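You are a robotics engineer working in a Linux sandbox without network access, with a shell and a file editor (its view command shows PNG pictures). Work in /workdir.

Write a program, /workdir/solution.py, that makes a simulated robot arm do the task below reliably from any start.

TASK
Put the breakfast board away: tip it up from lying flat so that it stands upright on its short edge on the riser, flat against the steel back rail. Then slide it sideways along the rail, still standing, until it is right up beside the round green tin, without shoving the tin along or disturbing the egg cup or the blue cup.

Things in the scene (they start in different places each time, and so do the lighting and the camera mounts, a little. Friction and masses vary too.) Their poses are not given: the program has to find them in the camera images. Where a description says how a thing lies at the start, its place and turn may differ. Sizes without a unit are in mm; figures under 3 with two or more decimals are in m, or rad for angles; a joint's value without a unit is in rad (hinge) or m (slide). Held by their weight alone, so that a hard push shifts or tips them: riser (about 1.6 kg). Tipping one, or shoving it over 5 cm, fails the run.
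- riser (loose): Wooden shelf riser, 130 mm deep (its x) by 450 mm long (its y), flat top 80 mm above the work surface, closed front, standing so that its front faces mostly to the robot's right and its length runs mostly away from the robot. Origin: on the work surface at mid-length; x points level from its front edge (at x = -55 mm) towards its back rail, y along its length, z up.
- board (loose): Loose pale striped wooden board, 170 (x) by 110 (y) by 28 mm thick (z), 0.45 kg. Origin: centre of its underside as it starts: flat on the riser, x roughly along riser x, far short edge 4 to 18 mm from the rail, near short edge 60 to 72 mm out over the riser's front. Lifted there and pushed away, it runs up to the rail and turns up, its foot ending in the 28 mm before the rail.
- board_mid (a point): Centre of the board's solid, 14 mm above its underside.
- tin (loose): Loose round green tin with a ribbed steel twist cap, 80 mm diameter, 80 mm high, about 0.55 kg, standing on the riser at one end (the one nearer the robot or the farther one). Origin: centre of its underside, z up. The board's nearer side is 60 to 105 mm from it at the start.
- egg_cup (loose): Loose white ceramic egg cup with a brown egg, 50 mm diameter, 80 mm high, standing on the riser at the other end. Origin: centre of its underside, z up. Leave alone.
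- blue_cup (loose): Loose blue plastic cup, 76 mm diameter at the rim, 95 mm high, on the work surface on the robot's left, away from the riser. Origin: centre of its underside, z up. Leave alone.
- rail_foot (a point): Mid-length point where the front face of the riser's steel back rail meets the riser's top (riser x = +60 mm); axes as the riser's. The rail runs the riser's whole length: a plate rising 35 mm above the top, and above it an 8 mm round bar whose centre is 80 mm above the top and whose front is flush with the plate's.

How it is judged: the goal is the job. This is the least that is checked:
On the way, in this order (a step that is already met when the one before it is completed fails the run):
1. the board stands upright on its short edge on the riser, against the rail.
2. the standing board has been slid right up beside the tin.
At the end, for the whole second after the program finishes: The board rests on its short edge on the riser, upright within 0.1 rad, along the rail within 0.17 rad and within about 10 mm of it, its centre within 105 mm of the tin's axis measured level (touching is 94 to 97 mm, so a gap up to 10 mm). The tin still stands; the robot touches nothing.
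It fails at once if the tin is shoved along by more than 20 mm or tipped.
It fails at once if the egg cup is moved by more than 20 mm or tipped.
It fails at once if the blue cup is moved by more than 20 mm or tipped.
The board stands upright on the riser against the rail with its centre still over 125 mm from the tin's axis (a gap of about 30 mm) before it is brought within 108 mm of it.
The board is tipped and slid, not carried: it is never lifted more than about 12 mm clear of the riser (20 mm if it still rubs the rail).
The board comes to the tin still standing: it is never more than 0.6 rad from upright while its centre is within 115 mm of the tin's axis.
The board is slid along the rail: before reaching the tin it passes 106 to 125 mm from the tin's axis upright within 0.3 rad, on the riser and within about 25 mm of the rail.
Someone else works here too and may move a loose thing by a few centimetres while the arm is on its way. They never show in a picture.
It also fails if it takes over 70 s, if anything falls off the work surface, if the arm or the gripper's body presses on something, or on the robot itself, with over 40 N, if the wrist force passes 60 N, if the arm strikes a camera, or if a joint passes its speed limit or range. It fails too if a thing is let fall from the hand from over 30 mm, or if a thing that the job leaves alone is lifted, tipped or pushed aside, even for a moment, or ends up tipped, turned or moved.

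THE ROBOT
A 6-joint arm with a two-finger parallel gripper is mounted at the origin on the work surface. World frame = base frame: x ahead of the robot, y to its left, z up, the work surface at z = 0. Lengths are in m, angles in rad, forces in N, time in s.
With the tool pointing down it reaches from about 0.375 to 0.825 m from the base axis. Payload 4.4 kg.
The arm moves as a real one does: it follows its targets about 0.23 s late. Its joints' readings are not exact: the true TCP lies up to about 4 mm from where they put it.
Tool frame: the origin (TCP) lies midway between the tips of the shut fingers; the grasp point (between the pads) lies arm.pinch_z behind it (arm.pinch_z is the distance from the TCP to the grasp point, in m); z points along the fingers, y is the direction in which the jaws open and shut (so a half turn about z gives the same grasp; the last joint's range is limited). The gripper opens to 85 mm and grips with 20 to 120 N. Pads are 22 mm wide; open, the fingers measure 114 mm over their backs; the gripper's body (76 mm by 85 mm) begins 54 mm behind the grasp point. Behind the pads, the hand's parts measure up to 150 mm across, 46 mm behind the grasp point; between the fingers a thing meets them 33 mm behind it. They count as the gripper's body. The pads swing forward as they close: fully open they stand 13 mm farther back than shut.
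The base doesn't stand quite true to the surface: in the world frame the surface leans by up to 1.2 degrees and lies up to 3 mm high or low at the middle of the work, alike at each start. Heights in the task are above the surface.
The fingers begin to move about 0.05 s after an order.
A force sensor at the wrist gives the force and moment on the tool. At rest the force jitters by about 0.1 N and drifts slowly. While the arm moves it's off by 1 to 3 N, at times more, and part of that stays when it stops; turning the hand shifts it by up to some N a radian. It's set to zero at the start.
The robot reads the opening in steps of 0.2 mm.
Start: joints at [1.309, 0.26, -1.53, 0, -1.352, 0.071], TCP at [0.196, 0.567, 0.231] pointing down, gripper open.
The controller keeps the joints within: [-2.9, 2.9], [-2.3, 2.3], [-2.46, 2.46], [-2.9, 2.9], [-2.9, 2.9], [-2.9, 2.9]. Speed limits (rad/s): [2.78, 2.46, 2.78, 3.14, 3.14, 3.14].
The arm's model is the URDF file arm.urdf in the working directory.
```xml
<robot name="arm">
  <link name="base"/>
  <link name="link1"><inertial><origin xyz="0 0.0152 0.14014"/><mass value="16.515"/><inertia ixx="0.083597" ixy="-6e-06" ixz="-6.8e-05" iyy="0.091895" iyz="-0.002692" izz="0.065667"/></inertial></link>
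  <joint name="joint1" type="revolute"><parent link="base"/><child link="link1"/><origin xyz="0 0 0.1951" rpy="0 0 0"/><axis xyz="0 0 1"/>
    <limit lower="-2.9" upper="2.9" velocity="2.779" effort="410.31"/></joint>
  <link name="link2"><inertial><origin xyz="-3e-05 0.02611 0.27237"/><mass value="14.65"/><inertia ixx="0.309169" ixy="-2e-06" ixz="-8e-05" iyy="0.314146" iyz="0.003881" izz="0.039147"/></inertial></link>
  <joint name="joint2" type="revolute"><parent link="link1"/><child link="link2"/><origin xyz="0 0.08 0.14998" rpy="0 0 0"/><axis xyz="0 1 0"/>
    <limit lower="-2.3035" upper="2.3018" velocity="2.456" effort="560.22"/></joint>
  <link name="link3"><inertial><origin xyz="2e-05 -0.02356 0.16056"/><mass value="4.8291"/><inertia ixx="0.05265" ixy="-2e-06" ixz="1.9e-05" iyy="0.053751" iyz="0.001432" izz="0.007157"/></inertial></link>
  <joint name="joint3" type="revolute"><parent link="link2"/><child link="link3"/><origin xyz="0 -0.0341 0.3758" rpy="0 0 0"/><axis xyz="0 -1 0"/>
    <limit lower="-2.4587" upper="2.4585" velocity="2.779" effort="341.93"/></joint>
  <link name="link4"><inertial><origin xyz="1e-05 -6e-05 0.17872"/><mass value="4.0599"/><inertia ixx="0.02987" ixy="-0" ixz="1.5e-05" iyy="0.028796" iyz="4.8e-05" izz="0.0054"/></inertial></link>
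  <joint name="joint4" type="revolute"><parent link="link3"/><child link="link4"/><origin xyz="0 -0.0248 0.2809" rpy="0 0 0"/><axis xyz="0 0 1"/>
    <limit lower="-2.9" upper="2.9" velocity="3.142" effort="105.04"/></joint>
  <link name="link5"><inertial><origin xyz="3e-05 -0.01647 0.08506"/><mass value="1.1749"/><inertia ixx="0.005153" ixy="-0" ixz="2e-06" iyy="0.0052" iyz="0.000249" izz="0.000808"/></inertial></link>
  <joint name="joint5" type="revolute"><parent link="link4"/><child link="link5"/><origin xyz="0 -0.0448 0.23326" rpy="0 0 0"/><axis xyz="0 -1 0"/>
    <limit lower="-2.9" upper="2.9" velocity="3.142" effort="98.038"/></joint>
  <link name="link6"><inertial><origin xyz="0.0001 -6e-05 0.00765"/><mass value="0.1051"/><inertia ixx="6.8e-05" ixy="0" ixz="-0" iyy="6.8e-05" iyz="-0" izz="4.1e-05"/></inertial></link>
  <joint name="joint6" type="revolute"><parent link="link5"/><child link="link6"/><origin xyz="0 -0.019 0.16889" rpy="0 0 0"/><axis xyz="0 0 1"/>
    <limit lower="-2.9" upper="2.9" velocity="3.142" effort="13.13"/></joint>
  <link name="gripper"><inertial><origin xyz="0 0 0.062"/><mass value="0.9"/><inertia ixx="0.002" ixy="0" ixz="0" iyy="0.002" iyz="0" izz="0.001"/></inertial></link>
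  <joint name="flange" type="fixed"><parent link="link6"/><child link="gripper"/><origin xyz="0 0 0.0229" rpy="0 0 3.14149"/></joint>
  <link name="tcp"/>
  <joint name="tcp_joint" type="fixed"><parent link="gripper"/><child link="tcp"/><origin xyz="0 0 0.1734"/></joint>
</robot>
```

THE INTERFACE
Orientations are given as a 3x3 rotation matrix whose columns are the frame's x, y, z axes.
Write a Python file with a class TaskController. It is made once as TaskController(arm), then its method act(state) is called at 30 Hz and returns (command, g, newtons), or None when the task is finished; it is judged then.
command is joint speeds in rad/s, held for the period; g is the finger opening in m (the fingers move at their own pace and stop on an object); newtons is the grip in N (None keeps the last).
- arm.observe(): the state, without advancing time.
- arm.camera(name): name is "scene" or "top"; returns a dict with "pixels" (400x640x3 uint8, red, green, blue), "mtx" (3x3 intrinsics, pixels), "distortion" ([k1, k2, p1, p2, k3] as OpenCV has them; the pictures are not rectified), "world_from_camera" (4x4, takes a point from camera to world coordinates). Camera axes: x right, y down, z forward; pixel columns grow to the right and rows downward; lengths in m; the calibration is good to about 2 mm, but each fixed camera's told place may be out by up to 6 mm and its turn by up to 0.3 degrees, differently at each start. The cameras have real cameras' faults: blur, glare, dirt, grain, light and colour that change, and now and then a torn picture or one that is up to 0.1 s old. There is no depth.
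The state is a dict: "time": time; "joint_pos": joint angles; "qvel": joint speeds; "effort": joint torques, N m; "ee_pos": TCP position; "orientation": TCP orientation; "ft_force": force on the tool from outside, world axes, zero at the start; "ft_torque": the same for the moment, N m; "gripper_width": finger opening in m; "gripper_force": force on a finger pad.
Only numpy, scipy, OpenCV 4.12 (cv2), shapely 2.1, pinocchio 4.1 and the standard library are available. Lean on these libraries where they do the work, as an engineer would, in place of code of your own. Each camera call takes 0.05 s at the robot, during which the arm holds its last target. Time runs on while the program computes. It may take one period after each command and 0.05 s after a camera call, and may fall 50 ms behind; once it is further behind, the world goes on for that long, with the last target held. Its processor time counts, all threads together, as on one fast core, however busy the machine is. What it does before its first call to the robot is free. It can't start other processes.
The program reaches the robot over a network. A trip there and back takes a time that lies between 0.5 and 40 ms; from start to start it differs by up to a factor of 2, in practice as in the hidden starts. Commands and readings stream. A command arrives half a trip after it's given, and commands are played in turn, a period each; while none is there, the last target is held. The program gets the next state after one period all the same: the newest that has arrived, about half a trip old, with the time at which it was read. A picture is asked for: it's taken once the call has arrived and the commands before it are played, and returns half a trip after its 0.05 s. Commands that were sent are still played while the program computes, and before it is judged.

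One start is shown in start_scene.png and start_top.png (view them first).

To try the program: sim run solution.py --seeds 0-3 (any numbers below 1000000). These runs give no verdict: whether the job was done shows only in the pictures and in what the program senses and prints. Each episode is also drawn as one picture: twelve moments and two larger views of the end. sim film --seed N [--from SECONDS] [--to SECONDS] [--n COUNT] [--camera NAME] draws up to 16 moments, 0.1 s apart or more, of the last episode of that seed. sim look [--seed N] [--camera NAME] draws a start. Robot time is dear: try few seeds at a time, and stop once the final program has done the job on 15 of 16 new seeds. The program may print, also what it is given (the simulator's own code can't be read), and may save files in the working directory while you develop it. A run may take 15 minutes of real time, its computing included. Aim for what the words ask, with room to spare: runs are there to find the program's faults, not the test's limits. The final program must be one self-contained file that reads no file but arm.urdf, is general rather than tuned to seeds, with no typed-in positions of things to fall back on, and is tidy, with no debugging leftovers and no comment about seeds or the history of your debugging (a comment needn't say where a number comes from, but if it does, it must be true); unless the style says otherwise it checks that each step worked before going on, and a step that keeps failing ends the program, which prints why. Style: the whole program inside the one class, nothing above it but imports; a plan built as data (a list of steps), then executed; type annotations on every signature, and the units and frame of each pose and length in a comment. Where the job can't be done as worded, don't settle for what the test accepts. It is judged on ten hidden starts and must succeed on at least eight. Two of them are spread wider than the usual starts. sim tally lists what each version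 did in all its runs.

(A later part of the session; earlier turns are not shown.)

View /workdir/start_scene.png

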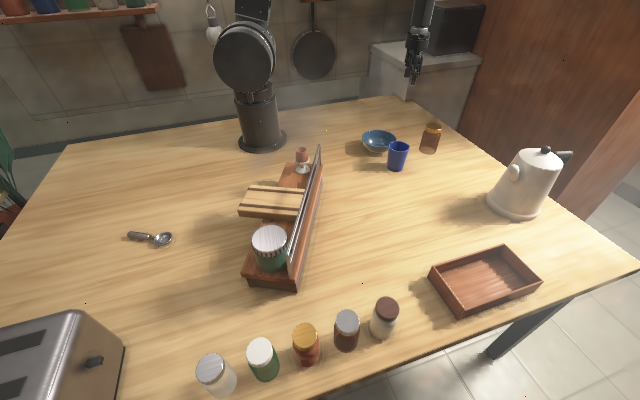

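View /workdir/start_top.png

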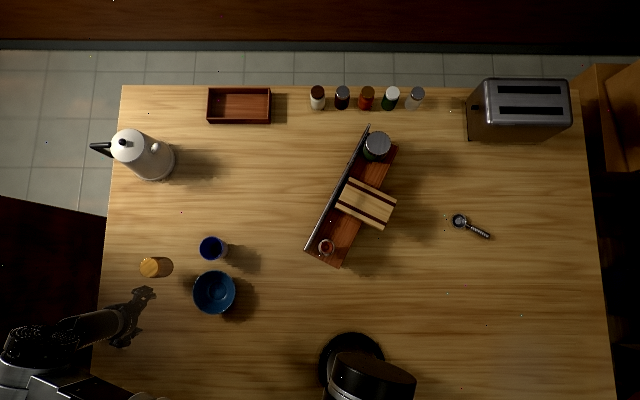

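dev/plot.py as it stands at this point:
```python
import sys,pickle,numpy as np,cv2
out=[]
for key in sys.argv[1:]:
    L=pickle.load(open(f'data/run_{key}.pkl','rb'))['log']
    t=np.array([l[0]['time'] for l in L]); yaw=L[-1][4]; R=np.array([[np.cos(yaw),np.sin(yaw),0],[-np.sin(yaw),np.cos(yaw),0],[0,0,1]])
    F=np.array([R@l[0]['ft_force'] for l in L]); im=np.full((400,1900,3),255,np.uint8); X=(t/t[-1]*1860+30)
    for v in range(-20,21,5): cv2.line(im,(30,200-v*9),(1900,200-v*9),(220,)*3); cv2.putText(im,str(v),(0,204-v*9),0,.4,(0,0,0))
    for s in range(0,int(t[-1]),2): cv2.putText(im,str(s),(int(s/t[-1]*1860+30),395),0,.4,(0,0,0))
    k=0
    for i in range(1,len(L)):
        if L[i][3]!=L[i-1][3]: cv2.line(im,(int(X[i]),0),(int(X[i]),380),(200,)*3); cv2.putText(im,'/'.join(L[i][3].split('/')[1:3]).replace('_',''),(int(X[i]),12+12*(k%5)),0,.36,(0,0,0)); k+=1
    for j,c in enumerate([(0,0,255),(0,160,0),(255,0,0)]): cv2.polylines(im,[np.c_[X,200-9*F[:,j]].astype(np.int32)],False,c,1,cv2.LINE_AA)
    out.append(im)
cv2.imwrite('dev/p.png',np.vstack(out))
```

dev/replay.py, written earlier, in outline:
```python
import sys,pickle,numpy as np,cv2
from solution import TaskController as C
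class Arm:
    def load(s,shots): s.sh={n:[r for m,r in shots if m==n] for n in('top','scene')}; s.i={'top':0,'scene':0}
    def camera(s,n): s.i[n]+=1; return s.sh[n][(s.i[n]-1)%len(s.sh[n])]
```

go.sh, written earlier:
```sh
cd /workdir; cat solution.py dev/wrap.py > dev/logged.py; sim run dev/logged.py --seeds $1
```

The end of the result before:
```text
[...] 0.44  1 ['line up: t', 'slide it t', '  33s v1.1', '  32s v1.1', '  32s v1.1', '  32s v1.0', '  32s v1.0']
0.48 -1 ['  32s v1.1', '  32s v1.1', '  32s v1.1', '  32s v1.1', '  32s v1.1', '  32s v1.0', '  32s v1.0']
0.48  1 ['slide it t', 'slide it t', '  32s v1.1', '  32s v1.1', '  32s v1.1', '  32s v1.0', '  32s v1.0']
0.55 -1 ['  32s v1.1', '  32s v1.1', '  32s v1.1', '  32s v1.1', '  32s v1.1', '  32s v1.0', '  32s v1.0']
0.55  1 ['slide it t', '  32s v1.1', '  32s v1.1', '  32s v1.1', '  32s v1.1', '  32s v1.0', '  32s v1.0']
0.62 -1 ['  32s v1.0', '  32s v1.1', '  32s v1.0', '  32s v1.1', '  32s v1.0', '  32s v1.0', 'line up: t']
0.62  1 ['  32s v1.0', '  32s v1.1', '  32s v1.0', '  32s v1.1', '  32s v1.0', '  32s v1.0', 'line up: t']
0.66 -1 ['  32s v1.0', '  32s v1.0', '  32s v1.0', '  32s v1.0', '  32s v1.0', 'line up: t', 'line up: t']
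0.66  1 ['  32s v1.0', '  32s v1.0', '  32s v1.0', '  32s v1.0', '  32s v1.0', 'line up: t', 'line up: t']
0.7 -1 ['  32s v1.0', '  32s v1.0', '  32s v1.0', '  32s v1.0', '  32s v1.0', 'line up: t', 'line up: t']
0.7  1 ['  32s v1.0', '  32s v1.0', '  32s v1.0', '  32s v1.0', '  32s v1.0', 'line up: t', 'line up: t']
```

```bash
cd /workdir; bash dev/go.sh 0-3
```

```text
seed 0: ran (33.8 s, 0.72 s of it while the program computed)
  peaks (forces smoothed over 0.04 s; joint_speed as a share of its limit): {'wrist_N': 2.9, 'joint_speed': 0.62}
  printed:
    t0.4 [535, 9, 0, 1103, 14, 5, -33, 13, 33, 0, 11, -166] [0.93, 0.96, 0.9, 0.89, 0.0]
    t7.4 [536, 9, 0, 1104, 15, 3, -33, 14, 31, 0, 11, -165] [0.9, 0.95, 0.87, 0.9, 0.0]
    t9.7 [611, -218, 1, 1489, -2, 2, -80, -22, 79, 0, 9, 197] [0.22, 0.33, 0.37, 0.12, 0.0]
    Could not hook the free end: the board has been moved.
    Could not line up: the place is out of the arm's reach.
    Could not line up: the place is out of the arm's reach.
    Could not line up: the place is out of the arm's reach.
    Could not line up: the place is out of the arm's reach.
    Could not line up: the place is out of the arm's reach.
    Giving up: 'line up' failed 5 times.
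    log 0.32832
seed 1: stopped at 26.17 s: the program stopped with an error, or used up its computing time (26.17 s, 1.42 s of it while the program computed)
  peaks (forces smoothed over 0.04 s; joint_speed as a share of its limit): {'wrist_N': 0.77, 'joint_speed': 0.36}
  printed:
    Traceback (most recent call last):
      File "/workdir/dev/logged.py", line 692, in act
        pickle.dump({'log':self.log,'looks':self.looks,'left':self.arm.shots},open('data/run_%.5f.pkl'%key,'wb')); print('log %.5f'%key)
        ~~~~~~~~~~~^^^^^^^^^^^^^^^^^^^^^^^^^^^^^^^^^^^^^^^^^^^^^^^^^^^^^^^^^^^^^^^^^^^^^^^^^^^^^^^^^^^^^^^^^^^^^^
    OSError: [Errno 27] File too large
    t0.4 [613, 158, -5, 1530, 12, -3, -38, -2, -15, 0, 3, 154] [0.94, 0.96, 1.0, 0.89, 0.0]
    t7.0 [613, 157, -4, 1531, 13, -2, -38, -2, -15, 0, 3, 154] [1.0, 0.95, 0.96, 0.82, 0.0]
    Could not hook the free end: no flat board is in sight.
    t13.6 [613, 158, -4, 1529, 13, -3, -38, -2, -13, 0, 3, 154] [0.94, 0.96, 1.0, 0.82, 0.0]
    Could not hook the free end: no flat board is in sight.
    t20.3 [613, 157, -4, 1530, 12, -3, -38, -2, -13, 0, 3, 154] [0.94, 0.95, 1.0, 0.79, 0.0]
    Could not hook the free end: no flat board is in sight.
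    Giving up: 'hook the free end' failed 3 times.
seed 2: ran (27.07 s, 2.23 s of it while the program computed)
  peaks (forces smoothed over 0.04 s; joint_speed as a share of its limit): {'wrist_N': 0.77, 'joint_speed': 0.39}
  printed:
    t0.4 [495, -102, -2, 1140, 18, -6, -35, 7, -61, 0, 14, -176] [0.94, 0.98, 0.64, 0.99, 0.0]
    t7.7 [494, -102, -2, 1140, 16, -5, -35, 6, -60, 0, 14, -177] [0.99, 0.96, 0.73, 0.96, 0.0]
    t10.0 [496, -103, -1, 1140, 14, -2, -10, 6, -61, 0, 14, -174] [0.94, 0.88, 0.82, 0.97, 0.0]
    Could not hook the free end: the board has been moved.
    t12.9 [494, -102, -2, 1140, 16, -5, -33, 7, -60, 0, 13, -176] [0.99, 0.96, 0.68, 0.94, 0.0]
    Could not line up: the board has been moved.
    t14.6 [495, -102, -2, 1140, 17, -7, -35, 7, -62, 0, 14, -176] [0.98, 0.94, 0.73, 0.94, 0.0]
    t16.9 [496, -103, -1, 1140, 12, -3, -10, 6, -62, 0, 14, -174] [0.94, 0.88, 0.77, 0.97, 0.0]
    Could not hook the free end: the board has been moved.
    t19.8 [496, -102, -2, 1140, 16, -5, -33, 8, -59, 0, 14, -174] [0.98, 0.97, 0.68, 1.0, 0.0]
    Could not line up: the board has been moved.
    t21.4 [495, -102, -2, 1140, 18, -6, -35, 7, -59, 0, 13, -176] [0.93, 0.95, 0.68, 0.97, 0.0]
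    t23.8 [496, -103, -1, 1140, 12, -4, -9, 7, -57, 0, 14, -174] [0.94, 0.88, 0.73, 0.97, 0.0]
    Could not hook the free end: the board has been moved.
    Giving up: 'hook the free end' failed 3 times.
    log 0.32208
seed 3: ran (37.99 s, 0.76 s of it while the program computed)
  peaks (forces smoothed over 0.04 s; joint_speed as a share of its limit): {'wrist_N': 6.69, 'joint_speed': 0.38}
  printed:
    t0.4 [483, 60, -2, 1362, 7, -7, -38, -3, -43, 0, 5, -149] [0.96, 1.0, 1.0, 1.0, 0.0]
    t7.3 [483, 60, -2, 1362, 9, -8, -37, -2, -45, 0, 5, -149] [0.96, 0.98, 0.96, 0.97, 0.0]
    t9.7 [482, 60, -2, 1362, 8, -7, -38, -3, -43, 0, 5, -149] [0.99, 0.99, 0.96, 1.0, 0.0]
    t23.2 [482, 60, -1, 1360, 6, 0, 43, -5, -35, 1561, 5, -148] [0.96, 0.82, 0.96, 0.95, 1.43]
    t25.3 [482, 60, -1, 1360, 6, 2, 42, -4, -5, 1580, 5, -148] [0.9, 0.8, 0.96, 0.95, 1.45]
    t27.7 [482, 60, -1, 1361, 6, 2, 44, -17, -29, 1569, 4, -148] [0.97, 0.72, 0.96, 0.94, 1.45]
    t30.0 [482, 60, -1, 1362, 5, 2, 44, -38, -45, 1580, 5, -148] [0.98, 0.68, 0.96, 0.94, 1.46]
    t32.0 [482, 60, -1, 1363, 1, 2, 45, -55, -55, 1565, 4, -148] [0.88, 0.84, 0.96, 0.94, 1.44]
    t33.8 [482, 60, -1, 1363, 3, 0, 45, -60, -13, 1584, 5, -148] [0.89, 0.73, 0.95, 0.94, 1.44]
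    t36.1 [482, 60, -1, 1362, 6, -3, 44, -61, -52, 1565, 5, -148] [0.93, 0.78, 0.95, 0.95, 1.39]
    Done: the board stands 0.3 mm from the tin and 4.4 mm from the rail.
    log 0.33511
seed 0 drawn, picture: /workdir/pics/film_17_0.png
seed 1 drawn, picture: /workdir/pics/film_17_1.png
seed 2 drawn, picture: /workdir/pics/film_17_2.png
seed 3 drawn, picture: /workdir/pics/film_17_3.png
4 run
```

```bash
cd /workdir; python3 dev/replay.py 0.33511:2,3,4,5,6,7,8,9; python3 dev/plot.py 0.33511
```

View /workdir/dev/r.png

View /workdir/dev/p.png

View /workdir/pics/film_17_3.png

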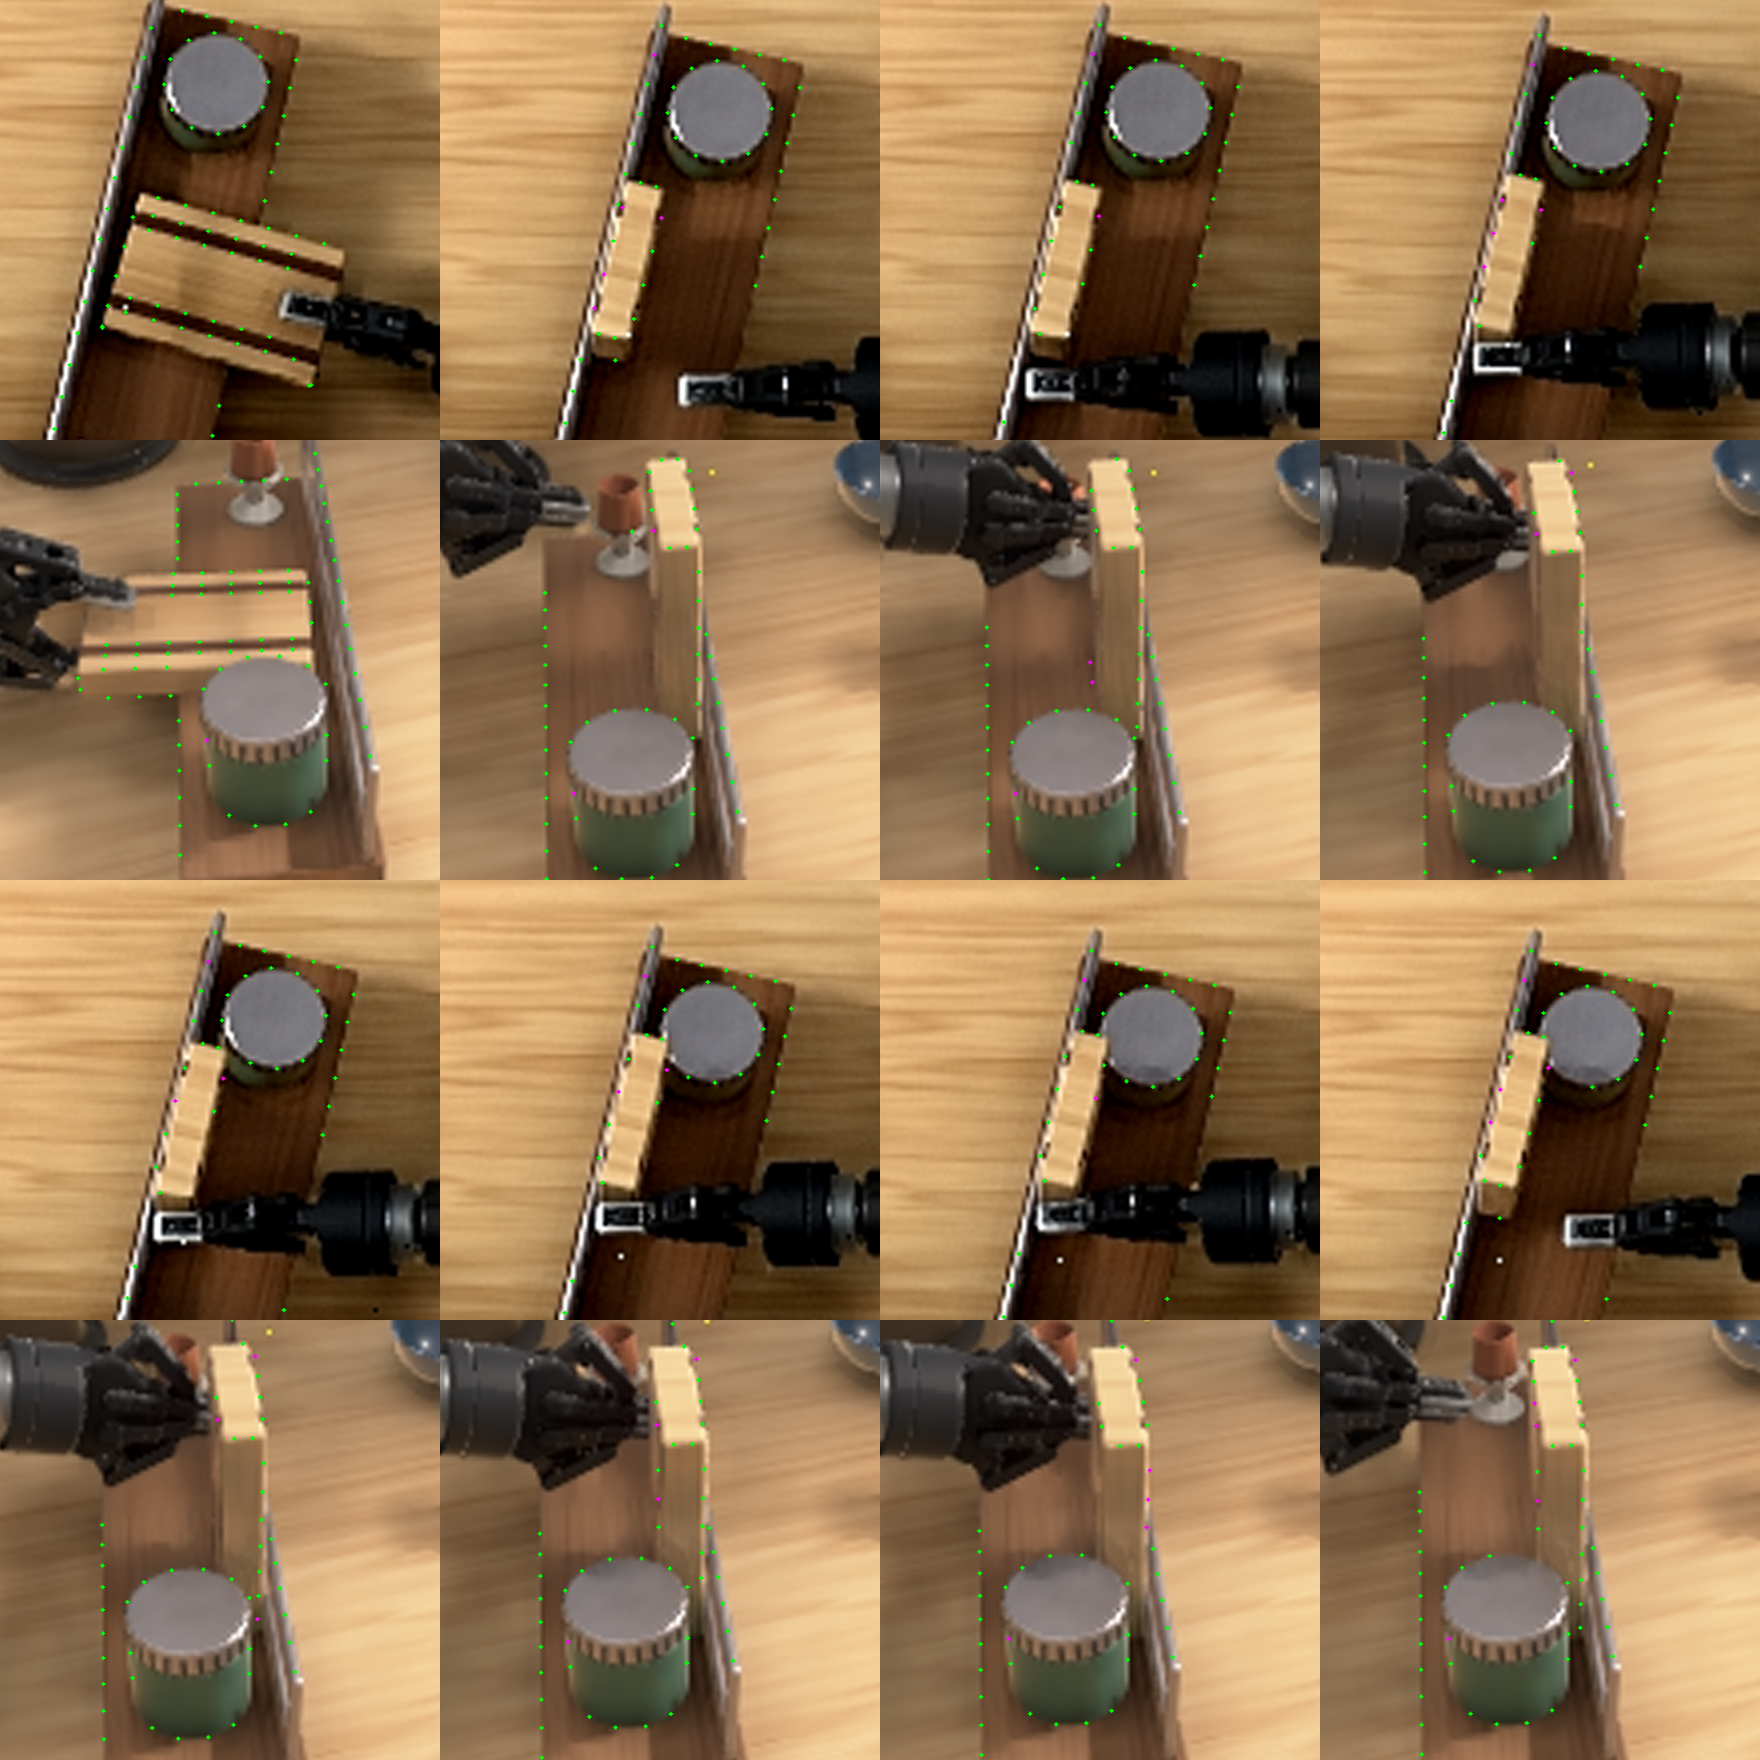

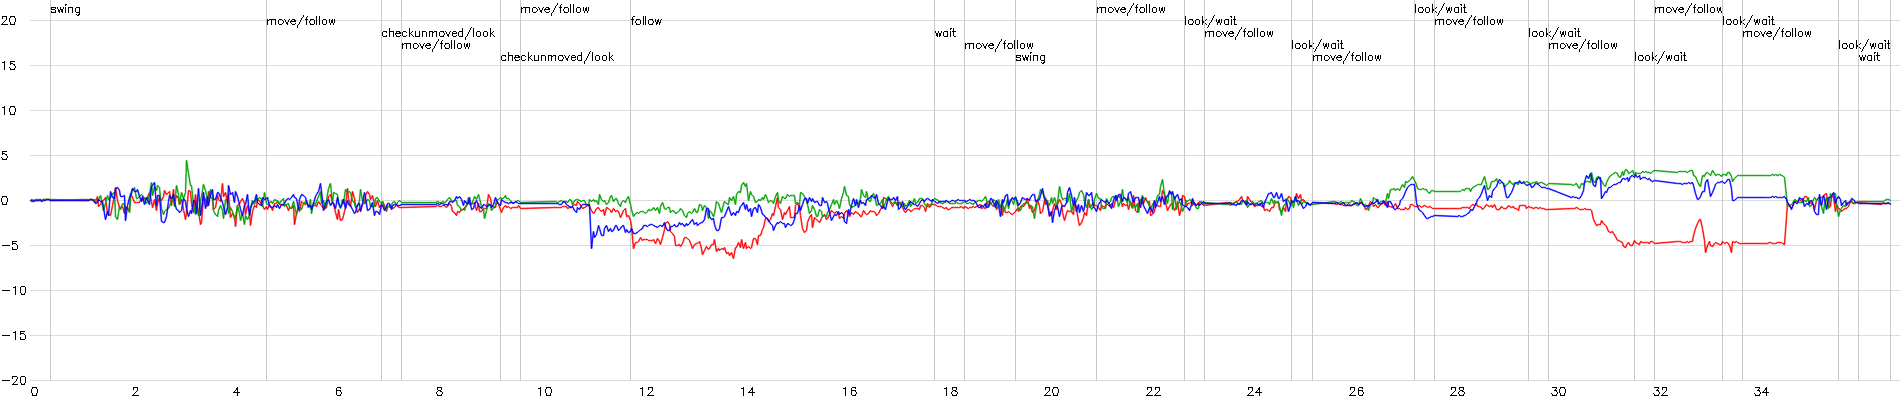

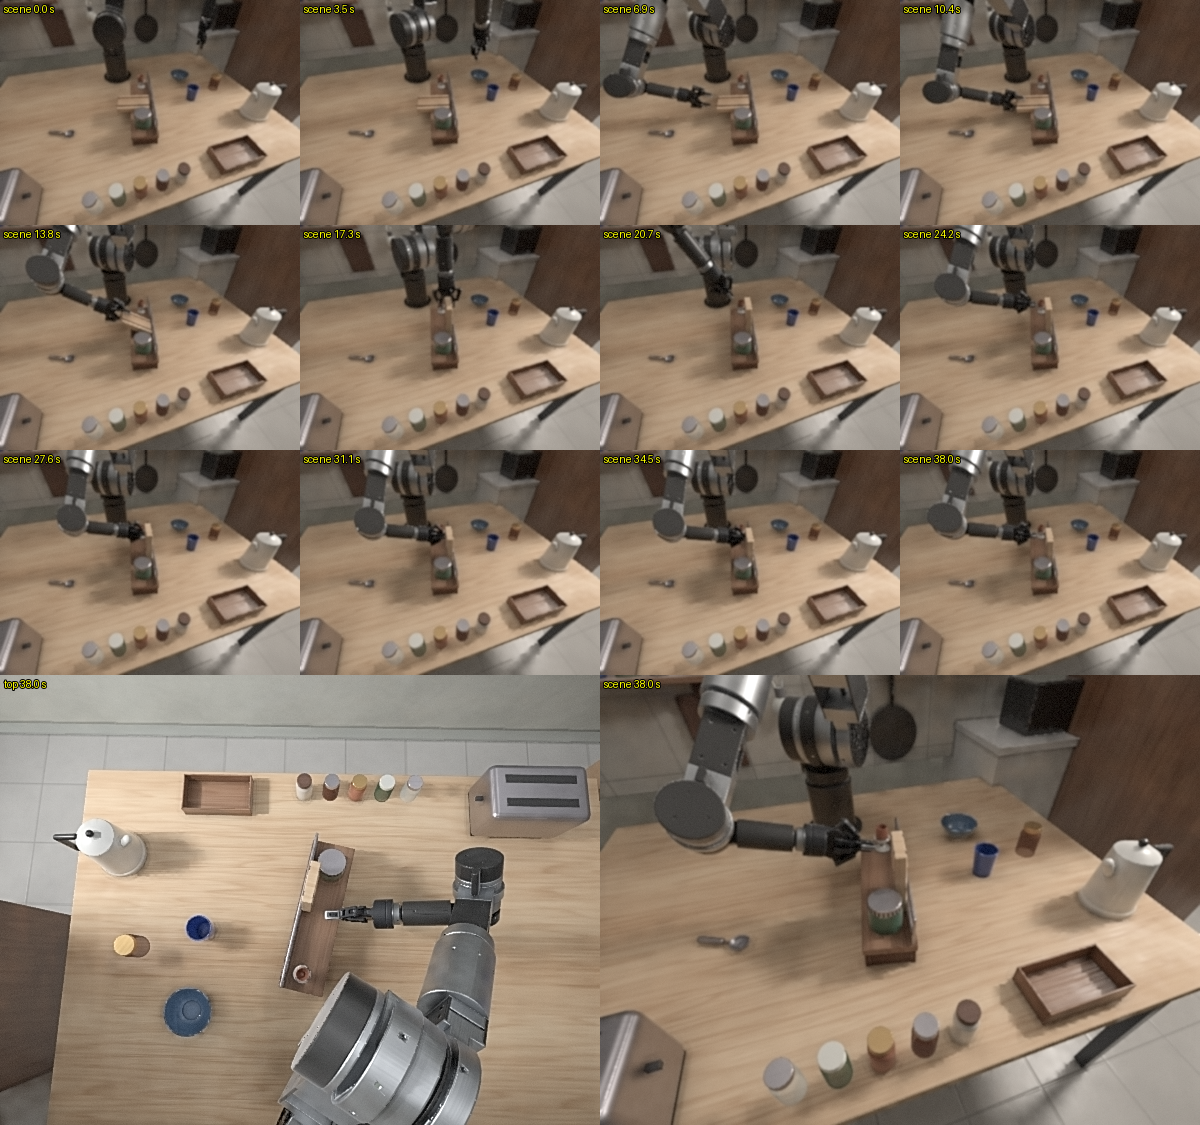

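```bash
cd /workdir; cat > dev/zoom.py <<'E'
import sys; sys.path.insert(0,'dev')
from replay import *
T=[]
for a in sys.argv[1:]:
    key,idx=a.split(':'); D=pickle.load(open(f'data/run_{key}.pkl','rb')); Ls=D['looks']
    for i in map(int,idx.split(',')):
        l=Ls[i]; c=C(Arm()); c.arm.load(l['shots']); c.joints=l['q']; sc=l['scene']; R=[]
        st=min(D['log'],key=lambda x:abs(x[0]['time']-l['t']-.6))[0]
        print(i,np.round(c._riser_pose(sc).actInv(st['ee_pos'])*1e3,1),np.round(sc[6:12]*1e3,1))
        for n in('top','scene'):
            raw=np.mean([r['pixels'] for m,r in l['shots'] if m==n],0).astype(np.uint8); v=c._view(n)
            x,y=c._grid(.04,.08,.00025); P=np.stack([x+.046,y+sc[7],0*x+.25],-1)
            im=c._sample(raw,c._project(v,sc,c._riser_pose(sc),P))[...,::-1].copy()
            cv2.rectangle(im,(160-56,320-220),(160+56,320+220),(0,255,0),1); R.append(im)
        T.append(np.vstack(R))
cv2.imwrite('dev/r.png',np.hstack(T))
E
python3 dev/zoom.py 0.33511:3,5,6,7,8,9
```

View /workdir/dev/r.png

```text
3 [-14.1  68.4 201.7] [  43.3   -4.7  -34.7 1561.2    4.9 -148.2]
5 [ 52.8  50.4 182.2] [  44.4  -16.6  -29.4 1569.5    4.5 -147.8]
6 [ 53.3  28.7 182.1] [  44.   -37.8  -45.4 1580.1    4.6 -147.8]
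7 [ 53.4  11.5 182.2] [  44.8  -55.3  -55.2 1564.9    4.4 -148. ]
8 [ 53.8   7.1 181.8] [  44.5  -60.5  -12.8 1583.9    5.  -147.9]
9 [-11.4   5.6 202.4] [  44.4  -60.8  -52.1 1565.3    5.  -148.1]
```

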